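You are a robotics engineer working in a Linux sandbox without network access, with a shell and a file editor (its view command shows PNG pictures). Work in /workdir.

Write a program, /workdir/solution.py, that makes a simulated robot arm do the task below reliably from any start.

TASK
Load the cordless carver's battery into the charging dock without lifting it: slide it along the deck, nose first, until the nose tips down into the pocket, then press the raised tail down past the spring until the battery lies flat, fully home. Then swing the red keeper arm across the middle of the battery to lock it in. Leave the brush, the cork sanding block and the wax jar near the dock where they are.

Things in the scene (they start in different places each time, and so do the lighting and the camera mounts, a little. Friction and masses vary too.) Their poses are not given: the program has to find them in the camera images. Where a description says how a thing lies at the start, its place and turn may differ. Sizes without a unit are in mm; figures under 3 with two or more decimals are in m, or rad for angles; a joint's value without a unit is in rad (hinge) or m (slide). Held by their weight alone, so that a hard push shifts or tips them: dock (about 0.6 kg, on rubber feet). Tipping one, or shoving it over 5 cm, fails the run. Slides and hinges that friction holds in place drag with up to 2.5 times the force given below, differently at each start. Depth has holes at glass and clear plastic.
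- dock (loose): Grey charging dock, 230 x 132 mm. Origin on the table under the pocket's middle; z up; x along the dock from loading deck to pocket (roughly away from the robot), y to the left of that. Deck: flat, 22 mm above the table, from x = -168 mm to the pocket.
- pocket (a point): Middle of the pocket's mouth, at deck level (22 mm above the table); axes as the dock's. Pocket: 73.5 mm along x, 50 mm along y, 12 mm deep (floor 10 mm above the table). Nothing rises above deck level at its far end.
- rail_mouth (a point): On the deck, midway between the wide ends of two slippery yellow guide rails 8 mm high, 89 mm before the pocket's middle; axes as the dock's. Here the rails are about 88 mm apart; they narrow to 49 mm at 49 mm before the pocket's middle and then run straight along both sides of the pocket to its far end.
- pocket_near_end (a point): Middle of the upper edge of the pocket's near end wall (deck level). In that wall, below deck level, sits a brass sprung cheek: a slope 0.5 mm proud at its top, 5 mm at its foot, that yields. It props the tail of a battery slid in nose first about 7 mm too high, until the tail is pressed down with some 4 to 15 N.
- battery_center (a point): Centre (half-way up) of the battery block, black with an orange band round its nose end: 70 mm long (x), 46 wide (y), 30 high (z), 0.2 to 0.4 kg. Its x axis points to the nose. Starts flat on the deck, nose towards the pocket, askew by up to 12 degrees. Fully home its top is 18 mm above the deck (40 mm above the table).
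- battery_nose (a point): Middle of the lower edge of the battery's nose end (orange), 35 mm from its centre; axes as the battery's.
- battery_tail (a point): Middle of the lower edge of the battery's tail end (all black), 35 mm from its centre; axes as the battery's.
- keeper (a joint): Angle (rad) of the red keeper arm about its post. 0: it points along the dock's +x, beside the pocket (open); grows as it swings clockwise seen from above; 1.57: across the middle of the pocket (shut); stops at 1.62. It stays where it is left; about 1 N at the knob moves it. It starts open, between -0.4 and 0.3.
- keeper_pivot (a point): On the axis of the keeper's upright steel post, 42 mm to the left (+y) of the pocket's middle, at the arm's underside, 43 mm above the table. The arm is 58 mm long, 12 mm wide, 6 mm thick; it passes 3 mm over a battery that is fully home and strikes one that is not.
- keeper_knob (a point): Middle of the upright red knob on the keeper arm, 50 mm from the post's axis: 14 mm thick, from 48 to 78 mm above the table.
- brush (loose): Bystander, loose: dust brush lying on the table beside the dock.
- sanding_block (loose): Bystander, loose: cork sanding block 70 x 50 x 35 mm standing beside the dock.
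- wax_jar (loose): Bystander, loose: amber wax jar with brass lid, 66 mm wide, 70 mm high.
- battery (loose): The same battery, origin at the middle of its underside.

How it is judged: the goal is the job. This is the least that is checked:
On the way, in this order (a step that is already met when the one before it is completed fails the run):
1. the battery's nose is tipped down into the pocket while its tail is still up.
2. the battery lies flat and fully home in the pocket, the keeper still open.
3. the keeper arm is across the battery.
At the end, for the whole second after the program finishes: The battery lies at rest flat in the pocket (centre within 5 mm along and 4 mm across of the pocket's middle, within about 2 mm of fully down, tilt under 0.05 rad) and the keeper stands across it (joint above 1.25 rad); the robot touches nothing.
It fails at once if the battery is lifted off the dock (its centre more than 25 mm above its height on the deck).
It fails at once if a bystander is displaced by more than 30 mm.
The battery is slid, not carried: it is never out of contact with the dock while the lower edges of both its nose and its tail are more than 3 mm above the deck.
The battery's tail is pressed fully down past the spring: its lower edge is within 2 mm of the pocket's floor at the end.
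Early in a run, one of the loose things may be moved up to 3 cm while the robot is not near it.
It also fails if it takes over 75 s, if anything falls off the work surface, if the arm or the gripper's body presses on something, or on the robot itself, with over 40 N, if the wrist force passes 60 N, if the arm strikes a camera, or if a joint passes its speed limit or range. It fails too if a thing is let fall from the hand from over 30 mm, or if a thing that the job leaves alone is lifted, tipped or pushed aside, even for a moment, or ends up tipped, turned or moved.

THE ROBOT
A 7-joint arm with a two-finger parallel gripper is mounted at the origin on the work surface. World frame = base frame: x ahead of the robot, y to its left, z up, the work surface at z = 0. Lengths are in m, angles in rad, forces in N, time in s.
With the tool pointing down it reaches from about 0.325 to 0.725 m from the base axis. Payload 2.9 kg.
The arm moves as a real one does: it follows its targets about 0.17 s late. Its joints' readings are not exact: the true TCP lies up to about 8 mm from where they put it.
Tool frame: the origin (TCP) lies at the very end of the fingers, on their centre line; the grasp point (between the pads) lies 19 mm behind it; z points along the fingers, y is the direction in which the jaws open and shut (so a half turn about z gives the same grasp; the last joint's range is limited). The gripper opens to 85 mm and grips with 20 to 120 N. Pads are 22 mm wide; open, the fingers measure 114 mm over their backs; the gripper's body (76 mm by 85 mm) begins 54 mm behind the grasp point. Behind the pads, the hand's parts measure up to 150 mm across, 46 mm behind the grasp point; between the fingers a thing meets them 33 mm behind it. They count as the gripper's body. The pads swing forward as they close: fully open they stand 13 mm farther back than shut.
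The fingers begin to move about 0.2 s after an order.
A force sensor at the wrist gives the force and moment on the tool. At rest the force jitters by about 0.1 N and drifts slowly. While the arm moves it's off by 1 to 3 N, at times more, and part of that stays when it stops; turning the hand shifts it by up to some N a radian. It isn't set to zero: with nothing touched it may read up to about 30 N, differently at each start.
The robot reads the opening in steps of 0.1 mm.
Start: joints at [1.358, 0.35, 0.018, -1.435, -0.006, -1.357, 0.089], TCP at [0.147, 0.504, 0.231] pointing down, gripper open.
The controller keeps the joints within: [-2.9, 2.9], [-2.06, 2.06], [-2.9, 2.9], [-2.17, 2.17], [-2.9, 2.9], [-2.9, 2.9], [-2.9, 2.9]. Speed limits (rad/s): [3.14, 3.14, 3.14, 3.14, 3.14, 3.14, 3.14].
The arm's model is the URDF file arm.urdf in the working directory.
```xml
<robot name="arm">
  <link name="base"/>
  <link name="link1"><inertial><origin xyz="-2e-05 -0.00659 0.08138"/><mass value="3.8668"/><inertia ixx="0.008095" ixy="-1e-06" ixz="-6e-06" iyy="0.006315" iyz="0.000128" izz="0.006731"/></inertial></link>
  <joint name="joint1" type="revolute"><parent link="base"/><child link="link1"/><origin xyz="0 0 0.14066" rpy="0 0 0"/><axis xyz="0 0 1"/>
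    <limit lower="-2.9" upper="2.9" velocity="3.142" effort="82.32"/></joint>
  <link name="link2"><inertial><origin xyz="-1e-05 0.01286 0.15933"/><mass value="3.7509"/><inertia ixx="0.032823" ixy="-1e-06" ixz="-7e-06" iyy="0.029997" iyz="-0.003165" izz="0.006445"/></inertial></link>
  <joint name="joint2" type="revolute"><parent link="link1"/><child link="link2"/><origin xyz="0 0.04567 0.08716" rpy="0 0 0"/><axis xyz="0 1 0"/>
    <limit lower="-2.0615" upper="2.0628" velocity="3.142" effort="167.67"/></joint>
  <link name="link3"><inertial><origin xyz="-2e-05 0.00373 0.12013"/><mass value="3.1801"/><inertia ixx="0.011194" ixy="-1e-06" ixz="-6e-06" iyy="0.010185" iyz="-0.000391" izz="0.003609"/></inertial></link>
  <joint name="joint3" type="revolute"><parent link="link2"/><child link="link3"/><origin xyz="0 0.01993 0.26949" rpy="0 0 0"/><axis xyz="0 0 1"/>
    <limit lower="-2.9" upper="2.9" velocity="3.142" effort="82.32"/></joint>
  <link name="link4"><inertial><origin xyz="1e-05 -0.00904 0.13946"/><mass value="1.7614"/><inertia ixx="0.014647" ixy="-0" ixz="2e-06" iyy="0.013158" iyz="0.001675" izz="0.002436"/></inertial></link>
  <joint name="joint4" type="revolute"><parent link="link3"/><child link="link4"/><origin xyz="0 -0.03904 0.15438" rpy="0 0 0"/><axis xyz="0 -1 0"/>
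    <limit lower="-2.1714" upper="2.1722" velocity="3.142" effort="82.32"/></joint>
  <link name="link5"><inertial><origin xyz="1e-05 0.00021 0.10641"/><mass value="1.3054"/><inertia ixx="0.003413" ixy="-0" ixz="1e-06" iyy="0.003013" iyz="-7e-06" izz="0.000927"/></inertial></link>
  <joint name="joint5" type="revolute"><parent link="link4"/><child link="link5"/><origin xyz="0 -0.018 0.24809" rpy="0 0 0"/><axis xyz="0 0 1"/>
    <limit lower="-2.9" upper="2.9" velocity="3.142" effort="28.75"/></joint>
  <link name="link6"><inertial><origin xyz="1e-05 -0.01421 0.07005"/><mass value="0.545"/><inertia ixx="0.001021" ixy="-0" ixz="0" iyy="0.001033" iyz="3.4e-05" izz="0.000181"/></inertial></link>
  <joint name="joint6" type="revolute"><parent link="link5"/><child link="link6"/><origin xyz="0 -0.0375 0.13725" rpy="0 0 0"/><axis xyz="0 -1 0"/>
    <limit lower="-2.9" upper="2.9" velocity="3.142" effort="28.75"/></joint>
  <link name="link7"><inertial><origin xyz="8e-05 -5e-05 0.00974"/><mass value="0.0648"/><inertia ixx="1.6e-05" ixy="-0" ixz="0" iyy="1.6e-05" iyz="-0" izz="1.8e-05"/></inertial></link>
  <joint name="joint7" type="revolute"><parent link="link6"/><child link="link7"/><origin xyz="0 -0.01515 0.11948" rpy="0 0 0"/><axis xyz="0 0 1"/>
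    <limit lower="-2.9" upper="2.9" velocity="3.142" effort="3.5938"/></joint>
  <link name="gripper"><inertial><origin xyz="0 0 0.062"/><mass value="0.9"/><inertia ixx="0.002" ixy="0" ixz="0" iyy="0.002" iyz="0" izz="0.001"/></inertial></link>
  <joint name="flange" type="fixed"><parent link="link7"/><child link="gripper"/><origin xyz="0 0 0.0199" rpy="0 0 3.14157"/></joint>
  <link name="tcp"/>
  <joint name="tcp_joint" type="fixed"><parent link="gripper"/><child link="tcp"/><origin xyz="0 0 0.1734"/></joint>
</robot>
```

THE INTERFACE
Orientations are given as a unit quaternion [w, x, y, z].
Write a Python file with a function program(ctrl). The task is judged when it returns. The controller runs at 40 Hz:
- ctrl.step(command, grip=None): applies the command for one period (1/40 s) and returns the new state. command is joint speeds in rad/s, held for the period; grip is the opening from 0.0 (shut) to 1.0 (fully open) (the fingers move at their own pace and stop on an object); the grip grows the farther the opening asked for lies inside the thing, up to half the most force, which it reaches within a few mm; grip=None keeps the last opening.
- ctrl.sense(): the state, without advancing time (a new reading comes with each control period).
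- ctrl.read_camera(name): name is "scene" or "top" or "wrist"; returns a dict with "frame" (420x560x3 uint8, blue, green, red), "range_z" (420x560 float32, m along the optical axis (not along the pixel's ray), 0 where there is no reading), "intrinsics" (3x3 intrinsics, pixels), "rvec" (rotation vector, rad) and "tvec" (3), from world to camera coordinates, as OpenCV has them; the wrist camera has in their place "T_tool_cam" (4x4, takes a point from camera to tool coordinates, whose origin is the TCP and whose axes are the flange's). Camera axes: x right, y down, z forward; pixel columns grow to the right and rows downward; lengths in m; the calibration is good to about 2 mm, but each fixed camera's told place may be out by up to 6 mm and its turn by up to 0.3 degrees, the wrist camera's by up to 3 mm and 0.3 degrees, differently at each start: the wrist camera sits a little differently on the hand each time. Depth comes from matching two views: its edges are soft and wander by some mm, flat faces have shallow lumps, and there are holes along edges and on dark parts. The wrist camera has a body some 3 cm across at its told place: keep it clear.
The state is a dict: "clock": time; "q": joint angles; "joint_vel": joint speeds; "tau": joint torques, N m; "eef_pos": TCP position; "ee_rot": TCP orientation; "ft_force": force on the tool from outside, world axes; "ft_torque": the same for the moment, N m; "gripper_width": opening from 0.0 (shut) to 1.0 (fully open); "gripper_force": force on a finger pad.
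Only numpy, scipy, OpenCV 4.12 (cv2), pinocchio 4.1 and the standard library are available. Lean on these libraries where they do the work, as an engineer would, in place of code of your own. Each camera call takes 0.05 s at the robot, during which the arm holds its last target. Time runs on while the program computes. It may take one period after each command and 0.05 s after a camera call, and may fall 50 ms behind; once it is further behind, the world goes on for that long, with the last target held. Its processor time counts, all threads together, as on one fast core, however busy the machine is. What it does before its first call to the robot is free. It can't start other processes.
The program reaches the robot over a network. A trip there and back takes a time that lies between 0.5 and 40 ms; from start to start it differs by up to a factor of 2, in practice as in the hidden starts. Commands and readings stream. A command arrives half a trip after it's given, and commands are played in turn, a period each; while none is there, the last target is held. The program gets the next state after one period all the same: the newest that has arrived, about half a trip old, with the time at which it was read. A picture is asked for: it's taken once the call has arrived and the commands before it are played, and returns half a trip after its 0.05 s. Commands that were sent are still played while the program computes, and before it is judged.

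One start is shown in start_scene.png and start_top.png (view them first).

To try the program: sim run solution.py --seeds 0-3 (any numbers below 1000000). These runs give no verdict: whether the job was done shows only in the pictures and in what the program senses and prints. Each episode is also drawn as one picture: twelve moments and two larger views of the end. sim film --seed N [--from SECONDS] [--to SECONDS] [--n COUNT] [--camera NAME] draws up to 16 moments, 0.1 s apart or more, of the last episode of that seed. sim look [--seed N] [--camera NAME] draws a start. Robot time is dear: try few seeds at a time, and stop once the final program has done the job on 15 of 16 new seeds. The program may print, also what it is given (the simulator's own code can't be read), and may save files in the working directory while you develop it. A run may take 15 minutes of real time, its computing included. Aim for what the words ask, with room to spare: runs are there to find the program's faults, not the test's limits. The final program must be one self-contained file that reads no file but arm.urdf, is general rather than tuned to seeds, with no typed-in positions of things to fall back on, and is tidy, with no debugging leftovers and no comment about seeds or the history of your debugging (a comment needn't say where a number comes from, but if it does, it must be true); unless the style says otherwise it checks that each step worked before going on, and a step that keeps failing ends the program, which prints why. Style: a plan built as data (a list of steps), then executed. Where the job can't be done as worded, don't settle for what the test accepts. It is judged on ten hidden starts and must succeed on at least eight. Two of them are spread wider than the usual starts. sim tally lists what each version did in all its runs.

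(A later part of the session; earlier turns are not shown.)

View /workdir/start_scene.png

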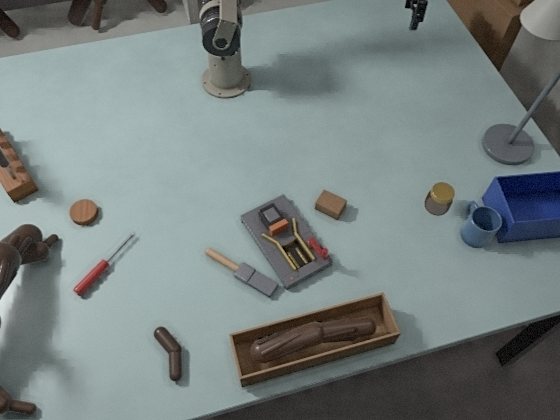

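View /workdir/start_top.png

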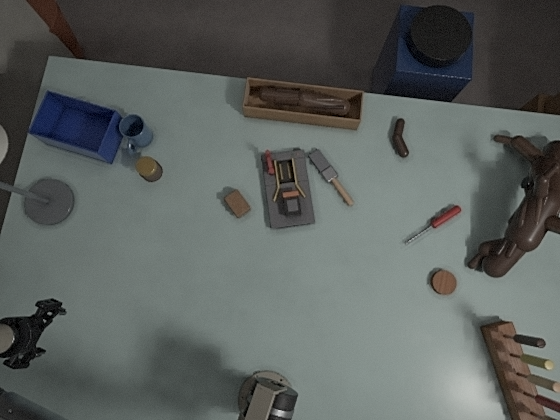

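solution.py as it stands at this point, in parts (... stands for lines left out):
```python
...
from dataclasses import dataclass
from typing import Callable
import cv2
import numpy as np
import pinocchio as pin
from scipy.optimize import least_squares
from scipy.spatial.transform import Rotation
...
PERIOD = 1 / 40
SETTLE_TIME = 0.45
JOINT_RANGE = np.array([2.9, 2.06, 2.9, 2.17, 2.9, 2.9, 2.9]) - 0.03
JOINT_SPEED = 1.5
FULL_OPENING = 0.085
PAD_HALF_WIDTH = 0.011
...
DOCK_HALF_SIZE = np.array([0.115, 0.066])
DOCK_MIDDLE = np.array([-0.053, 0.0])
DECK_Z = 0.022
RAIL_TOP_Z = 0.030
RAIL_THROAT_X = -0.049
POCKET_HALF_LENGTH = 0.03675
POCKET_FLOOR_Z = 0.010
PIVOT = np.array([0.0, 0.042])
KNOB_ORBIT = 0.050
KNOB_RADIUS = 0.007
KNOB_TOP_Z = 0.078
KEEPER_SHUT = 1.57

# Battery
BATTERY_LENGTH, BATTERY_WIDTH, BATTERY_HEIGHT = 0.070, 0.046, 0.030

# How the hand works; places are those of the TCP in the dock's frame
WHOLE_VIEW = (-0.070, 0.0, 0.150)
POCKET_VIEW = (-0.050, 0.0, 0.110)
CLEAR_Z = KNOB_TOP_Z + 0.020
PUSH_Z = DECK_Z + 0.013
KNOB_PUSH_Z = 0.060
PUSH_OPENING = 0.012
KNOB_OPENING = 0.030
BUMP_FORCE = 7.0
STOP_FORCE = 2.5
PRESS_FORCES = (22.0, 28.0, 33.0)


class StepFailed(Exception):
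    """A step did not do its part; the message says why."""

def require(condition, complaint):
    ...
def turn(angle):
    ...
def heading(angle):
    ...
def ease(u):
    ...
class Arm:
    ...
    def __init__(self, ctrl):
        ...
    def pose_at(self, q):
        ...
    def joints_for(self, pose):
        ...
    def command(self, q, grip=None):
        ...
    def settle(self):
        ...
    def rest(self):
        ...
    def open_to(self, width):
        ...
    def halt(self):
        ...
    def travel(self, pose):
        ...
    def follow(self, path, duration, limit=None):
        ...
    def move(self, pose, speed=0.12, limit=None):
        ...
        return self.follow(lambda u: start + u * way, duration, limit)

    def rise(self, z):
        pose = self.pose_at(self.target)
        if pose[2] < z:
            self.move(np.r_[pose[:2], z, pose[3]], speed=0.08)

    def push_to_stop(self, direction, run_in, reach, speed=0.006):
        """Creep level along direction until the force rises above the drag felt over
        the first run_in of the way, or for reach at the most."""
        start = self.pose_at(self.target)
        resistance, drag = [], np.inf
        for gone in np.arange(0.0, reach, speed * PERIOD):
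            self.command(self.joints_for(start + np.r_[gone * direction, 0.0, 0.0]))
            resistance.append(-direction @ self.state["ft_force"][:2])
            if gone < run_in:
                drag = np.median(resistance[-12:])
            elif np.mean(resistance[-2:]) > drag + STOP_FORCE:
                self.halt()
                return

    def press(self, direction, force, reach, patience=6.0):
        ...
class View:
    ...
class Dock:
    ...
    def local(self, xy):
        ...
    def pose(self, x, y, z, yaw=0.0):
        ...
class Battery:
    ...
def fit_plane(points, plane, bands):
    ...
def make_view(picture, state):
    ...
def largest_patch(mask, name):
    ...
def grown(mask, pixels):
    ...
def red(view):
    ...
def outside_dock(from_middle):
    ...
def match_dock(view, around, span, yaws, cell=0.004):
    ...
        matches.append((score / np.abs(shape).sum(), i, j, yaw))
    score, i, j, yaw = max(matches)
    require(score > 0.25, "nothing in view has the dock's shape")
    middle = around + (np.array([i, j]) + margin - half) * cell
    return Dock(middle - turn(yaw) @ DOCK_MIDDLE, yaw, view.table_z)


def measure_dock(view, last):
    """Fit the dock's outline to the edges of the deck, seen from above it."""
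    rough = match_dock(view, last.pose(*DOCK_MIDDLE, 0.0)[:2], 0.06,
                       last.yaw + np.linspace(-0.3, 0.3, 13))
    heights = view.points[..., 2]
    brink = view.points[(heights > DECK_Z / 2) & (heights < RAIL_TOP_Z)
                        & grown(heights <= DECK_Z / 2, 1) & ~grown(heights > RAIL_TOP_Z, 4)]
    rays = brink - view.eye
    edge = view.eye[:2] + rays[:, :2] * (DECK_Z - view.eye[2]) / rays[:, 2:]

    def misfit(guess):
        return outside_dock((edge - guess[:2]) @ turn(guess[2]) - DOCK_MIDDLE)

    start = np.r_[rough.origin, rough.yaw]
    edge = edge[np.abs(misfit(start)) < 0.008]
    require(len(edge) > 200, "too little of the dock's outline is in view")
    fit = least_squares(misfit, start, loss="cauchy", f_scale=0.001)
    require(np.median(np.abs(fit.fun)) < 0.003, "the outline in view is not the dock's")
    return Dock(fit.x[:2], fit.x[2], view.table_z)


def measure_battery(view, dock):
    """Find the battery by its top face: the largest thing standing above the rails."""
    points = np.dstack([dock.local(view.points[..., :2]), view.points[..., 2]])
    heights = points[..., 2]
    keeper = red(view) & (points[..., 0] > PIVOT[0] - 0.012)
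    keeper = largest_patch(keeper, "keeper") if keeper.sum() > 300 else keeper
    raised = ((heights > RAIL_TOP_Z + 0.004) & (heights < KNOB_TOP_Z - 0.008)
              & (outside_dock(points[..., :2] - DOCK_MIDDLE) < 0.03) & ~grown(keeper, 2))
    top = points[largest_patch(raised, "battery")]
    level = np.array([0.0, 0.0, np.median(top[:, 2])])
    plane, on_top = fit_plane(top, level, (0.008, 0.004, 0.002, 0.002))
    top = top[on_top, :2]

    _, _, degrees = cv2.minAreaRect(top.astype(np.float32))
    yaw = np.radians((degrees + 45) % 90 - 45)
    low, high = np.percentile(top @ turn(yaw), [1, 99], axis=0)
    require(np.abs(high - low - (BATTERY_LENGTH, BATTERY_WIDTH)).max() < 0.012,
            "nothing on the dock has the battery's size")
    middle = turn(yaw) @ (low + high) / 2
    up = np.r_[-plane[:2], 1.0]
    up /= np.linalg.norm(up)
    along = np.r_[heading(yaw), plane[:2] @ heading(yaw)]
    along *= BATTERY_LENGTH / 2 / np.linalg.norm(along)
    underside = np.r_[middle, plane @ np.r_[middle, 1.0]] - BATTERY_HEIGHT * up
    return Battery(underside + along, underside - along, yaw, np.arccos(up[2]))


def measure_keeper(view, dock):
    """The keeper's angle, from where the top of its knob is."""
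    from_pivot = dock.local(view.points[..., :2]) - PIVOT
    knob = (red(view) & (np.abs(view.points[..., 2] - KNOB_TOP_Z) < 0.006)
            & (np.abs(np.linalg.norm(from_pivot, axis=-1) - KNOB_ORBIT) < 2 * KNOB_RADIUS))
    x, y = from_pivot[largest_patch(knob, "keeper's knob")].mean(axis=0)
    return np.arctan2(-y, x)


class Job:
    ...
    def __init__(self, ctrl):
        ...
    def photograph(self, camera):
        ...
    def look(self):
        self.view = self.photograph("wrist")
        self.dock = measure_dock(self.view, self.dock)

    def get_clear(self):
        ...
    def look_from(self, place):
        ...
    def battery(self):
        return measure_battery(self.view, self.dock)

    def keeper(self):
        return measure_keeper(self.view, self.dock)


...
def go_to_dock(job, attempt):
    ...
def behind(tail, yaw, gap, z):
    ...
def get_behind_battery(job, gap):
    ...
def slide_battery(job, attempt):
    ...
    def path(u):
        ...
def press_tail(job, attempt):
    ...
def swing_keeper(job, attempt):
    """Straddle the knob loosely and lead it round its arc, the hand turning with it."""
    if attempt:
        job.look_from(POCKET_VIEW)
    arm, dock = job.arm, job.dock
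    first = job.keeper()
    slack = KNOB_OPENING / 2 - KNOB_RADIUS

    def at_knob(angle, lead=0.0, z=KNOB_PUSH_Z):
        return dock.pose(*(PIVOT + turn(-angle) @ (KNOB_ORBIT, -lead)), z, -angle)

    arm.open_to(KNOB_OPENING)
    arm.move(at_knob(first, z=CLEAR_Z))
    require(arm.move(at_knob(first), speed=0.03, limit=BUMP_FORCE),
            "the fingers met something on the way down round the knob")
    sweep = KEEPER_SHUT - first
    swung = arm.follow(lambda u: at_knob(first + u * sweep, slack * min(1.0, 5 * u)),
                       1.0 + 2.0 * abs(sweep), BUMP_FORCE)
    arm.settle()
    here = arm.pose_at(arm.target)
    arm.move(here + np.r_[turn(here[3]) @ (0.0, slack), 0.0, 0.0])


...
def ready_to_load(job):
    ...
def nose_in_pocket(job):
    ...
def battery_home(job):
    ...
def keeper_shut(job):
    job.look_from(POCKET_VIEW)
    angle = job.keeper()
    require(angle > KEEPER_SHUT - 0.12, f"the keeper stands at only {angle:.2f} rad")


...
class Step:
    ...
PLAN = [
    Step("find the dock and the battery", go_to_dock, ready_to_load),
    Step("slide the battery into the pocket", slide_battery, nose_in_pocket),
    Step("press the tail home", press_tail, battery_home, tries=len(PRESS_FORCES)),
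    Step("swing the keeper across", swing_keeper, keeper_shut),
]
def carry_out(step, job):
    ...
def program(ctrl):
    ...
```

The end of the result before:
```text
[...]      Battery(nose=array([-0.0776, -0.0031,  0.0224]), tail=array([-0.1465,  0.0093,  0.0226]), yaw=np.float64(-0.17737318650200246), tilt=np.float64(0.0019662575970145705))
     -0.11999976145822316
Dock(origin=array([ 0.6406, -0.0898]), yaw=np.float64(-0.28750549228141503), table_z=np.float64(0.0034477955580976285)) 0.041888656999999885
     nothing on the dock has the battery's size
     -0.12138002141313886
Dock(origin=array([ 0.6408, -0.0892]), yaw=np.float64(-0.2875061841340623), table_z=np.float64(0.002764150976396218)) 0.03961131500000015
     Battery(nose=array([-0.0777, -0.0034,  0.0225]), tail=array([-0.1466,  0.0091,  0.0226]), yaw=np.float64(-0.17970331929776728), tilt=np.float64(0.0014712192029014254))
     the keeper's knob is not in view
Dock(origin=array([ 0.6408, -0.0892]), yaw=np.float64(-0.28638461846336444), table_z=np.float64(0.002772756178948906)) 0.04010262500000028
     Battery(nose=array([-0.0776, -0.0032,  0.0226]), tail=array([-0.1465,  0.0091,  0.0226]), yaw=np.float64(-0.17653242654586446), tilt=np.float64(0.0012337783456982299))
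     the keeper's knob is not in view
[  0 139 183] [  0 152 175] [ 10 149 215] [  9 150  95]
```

```bash
cd /workdir; cat > wrap.py <<'E'

import pickle,time
np.set_printoptions(precision=4,suppress=True)
_program=program
class Spy:
    def __init__(s,c): s.c=c;s.log=[];s.pics=[];s.ev=[];s.st=c.sense()
    def sense(s): return s.c.sense()
    def step(s,v,g=None): s.st=s.c.step(v,g);s.log.append(s.st);return s.st
    def read_camera(s,n): p=s.c.read_camera(n);s.pics.append((p,s.st));return p
def program(ctrl):
    spy=Spy(ctrl);G=globals()
    def tap(n,fmt):
        f=G[n]
        def g(*a):
            r=f(*a);print('%5.1f'%spy.st['clock'],fmt(r));spy.ev.append((spy.st['clock'],n,vars(r) if hasattr(r,'__dict__') else r));return r
        G[n]=g
    tap('measure_dock',lambda r:f'dock {(r.origin*1e3).round(1)} {r.yaw:.3f} z{r.table_z*1e3:.1f}')
    tap('measure_battery',lambda r:f'  bat nose{(r.nose*1e3).round(1)} tail{(r.tail*1e3).round(1)} yaw {r.yaw:.3f} tilt {r.tilt:.3f}')
    tap('measure_keeper',lambda r:f'  keeper {r:.3f}')
    h=Arm.halt
    def halt(s): print('%5.1f halt'%spy.st['clock']);h(s)
    Arm.halt=halt
    try:_program(spy)
    finally: pickle.dump((spy.log,spy.pics,spy.ev),open('/workdir/data/r_%d.pkl'%(time.time()*1000),'wb'))
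E
cat > plot.py <<'E'
import pickle,glob,sys,cv2,numpy as np
ims=[]
for f in sorted(glob.glob('data/r_*'))[-int(sys.argv[1]):]:
    log,pics,ev=pickle.load(open(f,'rb'));d=[e[2] for e in ev if e[1]=='measure_dock'][2]
    c,s=np.cos(d['yaw']),np.sin(d['yaw']);R=np.array([[c,-s,0],[s,c,0],[0,0,1]])
    t=np.array([l['clock'] for l in log]);F=np.array([l['ft_force'] for l in log])@R;F-=F[np.searchsorted(t,4.)]
    P=(np.array([l['eef_pos'] for l in log])-np.r_[d['origin'],d['table_z']])@R
    im=np.full((420,1800,3),255,'u1');X=t*1800/t[-1]
    for k in range(-10,35,5):cv2.line(im,(0,320-k*10),(1800,320-k*10),(220,)*3);cv2.putText(im,str(k),(0,320-k*10),0,.4,(0,0,0))
    for k in range(int(t[-1])):cv2.putText(im,'|%d'%k,(int(k*1800/t[-1]),415),0,.4,(0,0,0))
    for k,col in enumerate([(0,0,255),(0,160,0),(255,0,0)]):
        cv2.polylines(im,[np.c_[X,320-F[:,k]*10].astype('i4')],0,col)
        cv2.polylines(im,[np.c_[X,150-P[:,k]*1000].astype('i4')],0,tuple(170+x//3 for x in col))
    cv2.putText(im,str(d['origin'].round(3)),(40,15),0,.5,(0,0,0));ims.append(im)
cv2.imwrite('pics/plot.png',np.vstack(ims))
E
cat solution.py wrap.py > dbg.py; sim run dbg.py --seeds 2-2; python plot.py 1
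```

View /workdir/pics/plot.png

```text
seed 2: ran (36.99 s, 0.12 s of it while the program computed)
  peaks (forces smoothed over 0.04 s; joint_speed as a share of its limit): {'wrist_N': 22.77, 'joint_speed': 0.37}
  printed:
      2.9 dock [640.6 -90.1] -0.288 z3.4
      3.8 dock [640.5 -90.2] -0.288 z3.3
      3.8   bat nose[-77.5  -2.8  22.4] tail[-146.5    8.7   22.6] yaw -0.164 tilt 0.003
      3.8   keeper -0.117
      3.9   bat nose[-77.5  -2.8  22.4] tail[-146.5    8.7   22.6] yaw -0.164 tilt 0.003
      5.4 dock [640.9 -88.7] -0.286 z2.7
      5.4   bat nose[-77.7  -3.2  22.5] tail[-146.6    9.    22.7] yaw -0.175 tilt 0.002
     15.7 halt
     17.8 dock [640.4 -89.9] -0.288 z3.5
     17.8   bat nose[36.3  1.1 10.4] tail[-33.5   1.2  16. ] yaw -0.000 tilt 0.081
     17.9   bat nose[36.3  1.1 10.4] tail[-33.5   1.2  16. ] yaw -0.000 tilt 0.081
     24.1 dock [640.6 -90. ] -0.288 z3.5
     24.1   bat nose[37.1  1.1 10.5] tail[-32.9   1.1  10.6] yaw -0.000 tilt 0.003
     24.1   keeper -0.117
     35.6 dock [640.6 -89.9] -0.288 z3.5
     35.6   keeper 1.597
    The battery is home and the keeper is shut.
seed 2 drawn, picture: /workdir/pics/film_7_2.png
1 run
```

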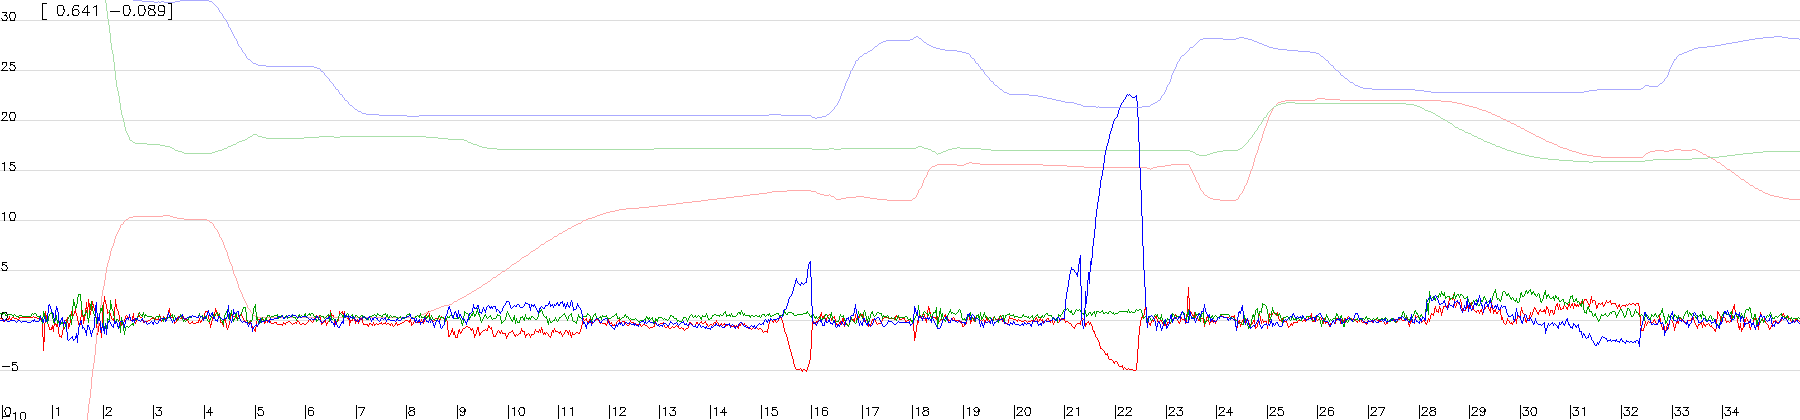

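View /workdir/pics/film_7_2.png

```bash
cd /workdir; cat > shots.py <<'E'
import pickle,glob,sys,cv2,numpy as np
n=int(sys.argv[1]);rows=[]
for f in sorted(glob.glob('data/r_*'))[-n:]:
    log,pics,ev=pickle.load(open(f,'rb'))
    rows.append(np.hstack([pics[i][0]['frame'][:330,160:420] for i in(2,-3,-2,-1)]))
if n>1: rows=[np.hstack(rows[i:i+2]) for i in range(0,n,2)]
cv2.imwrite('pics/shots.png',np.vstack(rows))
E
python shots.py 1
```

View /workdir/pics/shots.png

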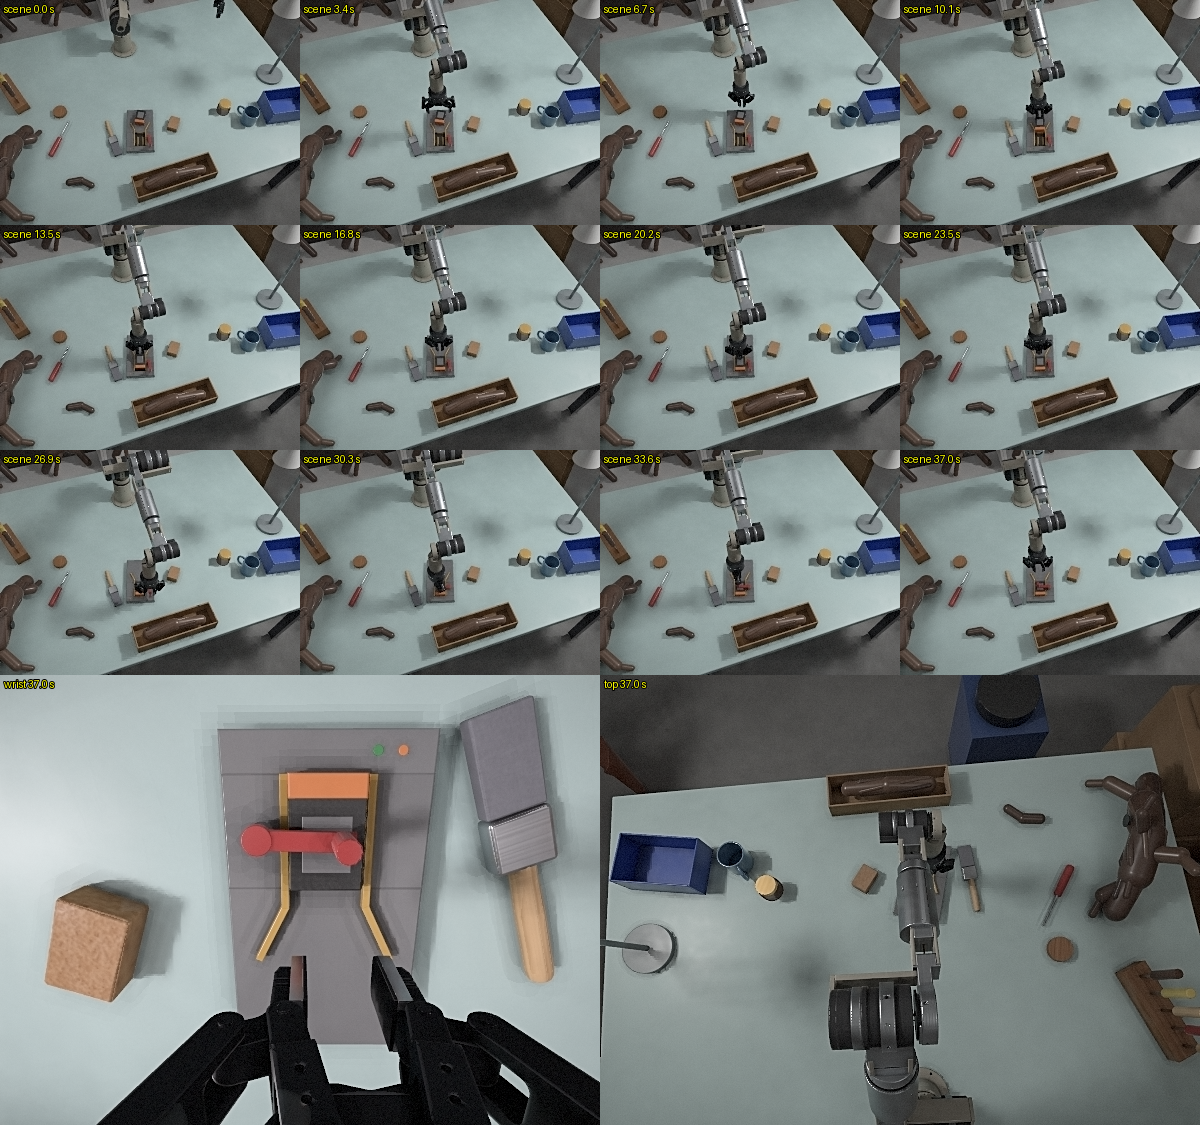

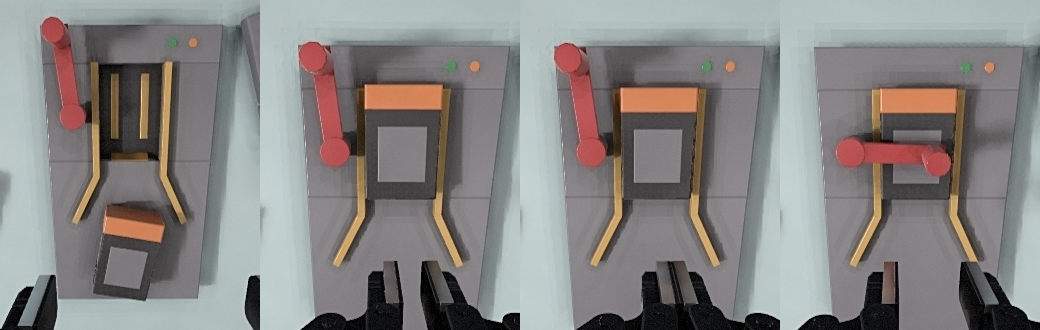

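```bash
cd /workdir; python - <<'E'
s=open('solution.py').read()
s=s.replace("STOP_FORCE = 2.5","STOP_FORCE = 1.8").replace("reach, speed=0.006","reach, speed=0.004")
s=s.replace("KEEPER_SHUT = 1.57\n","KEEPER_AIM = 1.54       # square across is 1.57; this keeps clear of the stop at 1.62\n").replace("KEEPER_SHUT - 0.12","KEEPER_AIM - 0.1").replace("KEEPER_SHUT","KEEPER_AIM")
s=s.replace("""(0.0, slack), 0.0, 0.0])
""","""(0.0, slack), 0.0, 0.0])
    require(swung, "the keeper met something on its way round")
""")
open('solution.py','w').write(s)
E
cat solution.py wrap.py > dbg.py; sim run dbg.py --seeds 4-7; python plot.py 4; python shots.py 4
```

View /workdir/pics/plot.png

View /workdir/pics/shots.png

```text
seed 4: ran (37.83 s, 0.07 s of it while the program computed)
  peaks (forces smoothed over 0.04 s; joint_speed as a share of its limit): {'wrist_N': 22.89, 'joint_speed': 0.38}
  printed:
      3.2 dock [ 656.1 -170.2] 0.191 z2.5
      4.1 dock [ 656.1 -170.3] 0.191 z2.5
      4.1   bat nose[-83.1  -5.   22.3] tail[-152.4    4.2   22.4] yaw -0.131 tilt 0.002
      4.1   keeper 0.032
      4.2   bat nose[-83.1  -5.   22.3] tail[-152.4    4.2   22.4] yaw -0.131 tilt 0.002
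      5.6 dock [ 656.3 -169.4] 0.194 z1.7
      5.6   bat nose[-84.1  -4.9  22.3] tail[-153.4    4.6   22.5] yaw -0.136 tilt 0.002
     17.0 halt
     19.1 dock [ 656.1 -170. ] 0.194 z2.6
     19.1   bat nose[36.4 -0.2 10.2] tail[-33.3   0.8  16.9] yaw -0.013 tilt 0.095
     19.2   bat nose[36.4 -0.2 10.2] tail[-33.3   0.8  16.9] yaw -0.013 tilt 0.095
     25.5 dock [ 656.2 -170.1] 0.194 z2.6
     25.5   bat nose[37.2  0.6 10.3] tail[-32.8  -0.4  10.4] yaw 0.015 tilt 0.002
     25.5   keeper 0.037
     36.5 dock [ 656.2 -169.9] 0.195 z2.6
     36.5   keeper 1.511
    The battery is home and the keeper is shut.
seed 5: ran (37.12 s, 0.08 s of it while the program computed)
  peaks (forces smoothed over 0.04 s; joint_speed as a share of its limit): {'wrist_N': 23.54, 'joint_speed': 0.37}
  printed:
      2.4 dock [614.1 143.5] -0.153 z2.1
      3.3 dock [614.1 143.1] -0.153 z2.0
      3.3   bat nose[-86.   -7.8  22.5] tail[-154.9    4.7   22.6] yaw -0.179 tilt 0.002
      3.3   keeper -0.169
      3.4   bat nose[-86.   -7.8  22.5] tail[-154.9    4.7   22.6] yaw -0.179 tilt 0.002
      4.9 dock [613.9 144.3] -0.149 z1.5
      4.9   bat nose[-86.2  -7.7  22.5] tail[-155.1    4.7   22.6] yaw -0.179 tilt 0.002
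     15.8 halt
     17.9 dock [614.4 143.3] -0.153 z2.2
     17.9   bat nose[35.9  0.8 10.4] tail[-33.9   0.3  16.3] yaw 0.007 tilt 0.085
     18.0   bat nose[35.9  0.8 10.4] tail[-33.9   0.3  16.3] yaw 0.007 tilt 0.085
     24.3 dock [614.2 143.2] -0.154 z2.2
     24.3   bat nose[37.1  0.6 10.5] tail[-32.9   0.6  10.6] yaw -0.001 tilt 0.001
     24.3   keeper -0.169
     35.8 dock [614.1 143.2] -0.154 z2.2
     35.8   keeper 1.487
    The battery is home and the keeper is shut.
seed 6: ran (37.48 s, 0.07 s of it while the program computed)
  peaks (forces smoothed over 0.04 s; joint_speed as a share of its limit): {'wrist_N': 23.17, 'joint_speed': 0.37}
  printed:
      2.6 dock [657.3  31.6] -0.089 z7.0
      3.6 dock [657.2  31.5] -0.087 z7.0
      3.6   bat nose[-70.4  -1.   22.2] tail[-140.2    4.2   22.4] yaw -0.074 tilt 0.002
      3.6   keeper -0.009
      3.7   bat nose[-70.4  -1.   22.2] tail[-140.2    4.2   22.4] yaw -0.074 tilt 0.002
      5.1 dock [657.7  32.5] -0.086 z6.2
      5.1   bat nose[-71.4  -0.5  22.3] tail[-141.3    3.7   22.4] yaw -0.060 tilt 0.002
     16.0 halt
     18.1 dock [656.7  31.6] -0.087 z7.0
     18.1   bat nose[36.6  1.2 10.2] tail[-33.2   1.2  16.2] yaw 0.001 tilt 0.086
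     18.2   bat nose[36.6  1.2 10.2] tail[-33.2   1.2  16.2] yaw 0.001 tilt 0.086
     25.0 dock [657.1  31.4] -0.087 z7.0
     25.0   bat nose[37.3  0.9 10.3] tail[-32.7   1.6  10.3] yaw -0.010 tilt 0.000
     25.0   keeper -0.018
     36.1 dock [657.1  31.5] -0.085 z7.0
     36.1   keeper 1.521
    The battery is home and the keeper is shut.
seed 7: ran (63.11 s, 0.14 s of it while the program computed)
  peaks (forces smoothed over 0.04 s; joint_speed as a share of its limit): {'wrist_N': 23.33, 'joint_speed': 0.36}
  printed:
      2.3 dock [618.  179.1] -0.188 z4.6
      3.2 dock [618.  178.8] -0.190 z4.6
      3.2   bat nose[-81.9   9.   22.4] tail[-151.3   -0.4   22.6] yaw 0.133 tilt 0.004
      3.2   keeper -0.249
      3.3   bat nose[-81.9   9.   22.4] tail[-151.3   -0.4   22.6] yaw 0.133 tilt 0.004
      4.8 dock [618.5 180.2] -0.188 z4.0
      4.8   bat nose[-82.6   9.   22.5] tail[-152.1    0.    22.6] yaw 0.129 tilt 0.002
     16.0 halt
     18.1 dock [618.2 178.7] -0.188 z4.8
     18.1   bat nose[35.9  1.1 10.3] tail[-33.7   1.2  17.1] yaw -0.001 tilt 0.097
     18.2   bat nose[35.9  1.1 10.3] tail[-33.7   1.2  17.1] yaw -0.001 tilt 0.097
     24.9 dock [617.9 178.8] -0.189 z4.7
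     24.9   bat nose[37.1  0.8 10.5] tail[-32.9   1.6  10.5] yaw -0.012 tilt 0.001
     24.9   keeper -0.249
     36.5 dock [551.  131.1] -0.420 z4.8
     36.5   keeper -0.257
    swing the keeper across: try 1 failed: the keeper stands at only -0.26 rad
     37.6 dock [550.7 131.3] -0.424 z4.3
     37.6   keeper -0.239
     49.2 dock [490.6  88.7] -0.646 z4.3
    swing the keeper across: try 2 failed: the keeper's knob is not in view
     50.2 dock [474.2 101.1] -0.653 z3.8
     50.2   keeper -0.232
     61.7 dock [393.8  89.9] -0.888 z3.8
     61.7   keeper -0.246
    swing the keeper across: try 3 failed: the keeper stands at only -0.25 rad
    Stopped: could not swing the keeper across.
seed 4 drawn, picture: /workdir/pics/film_11_4.png
seed 5 drawn, picture: /workdir/pics/film_11_5.png
seed 6 drawn, picture: /workdir/pics/film_11_6.png
seed 7 drawn, picture: /workdir/pics/film_11_7.png
4 run
```

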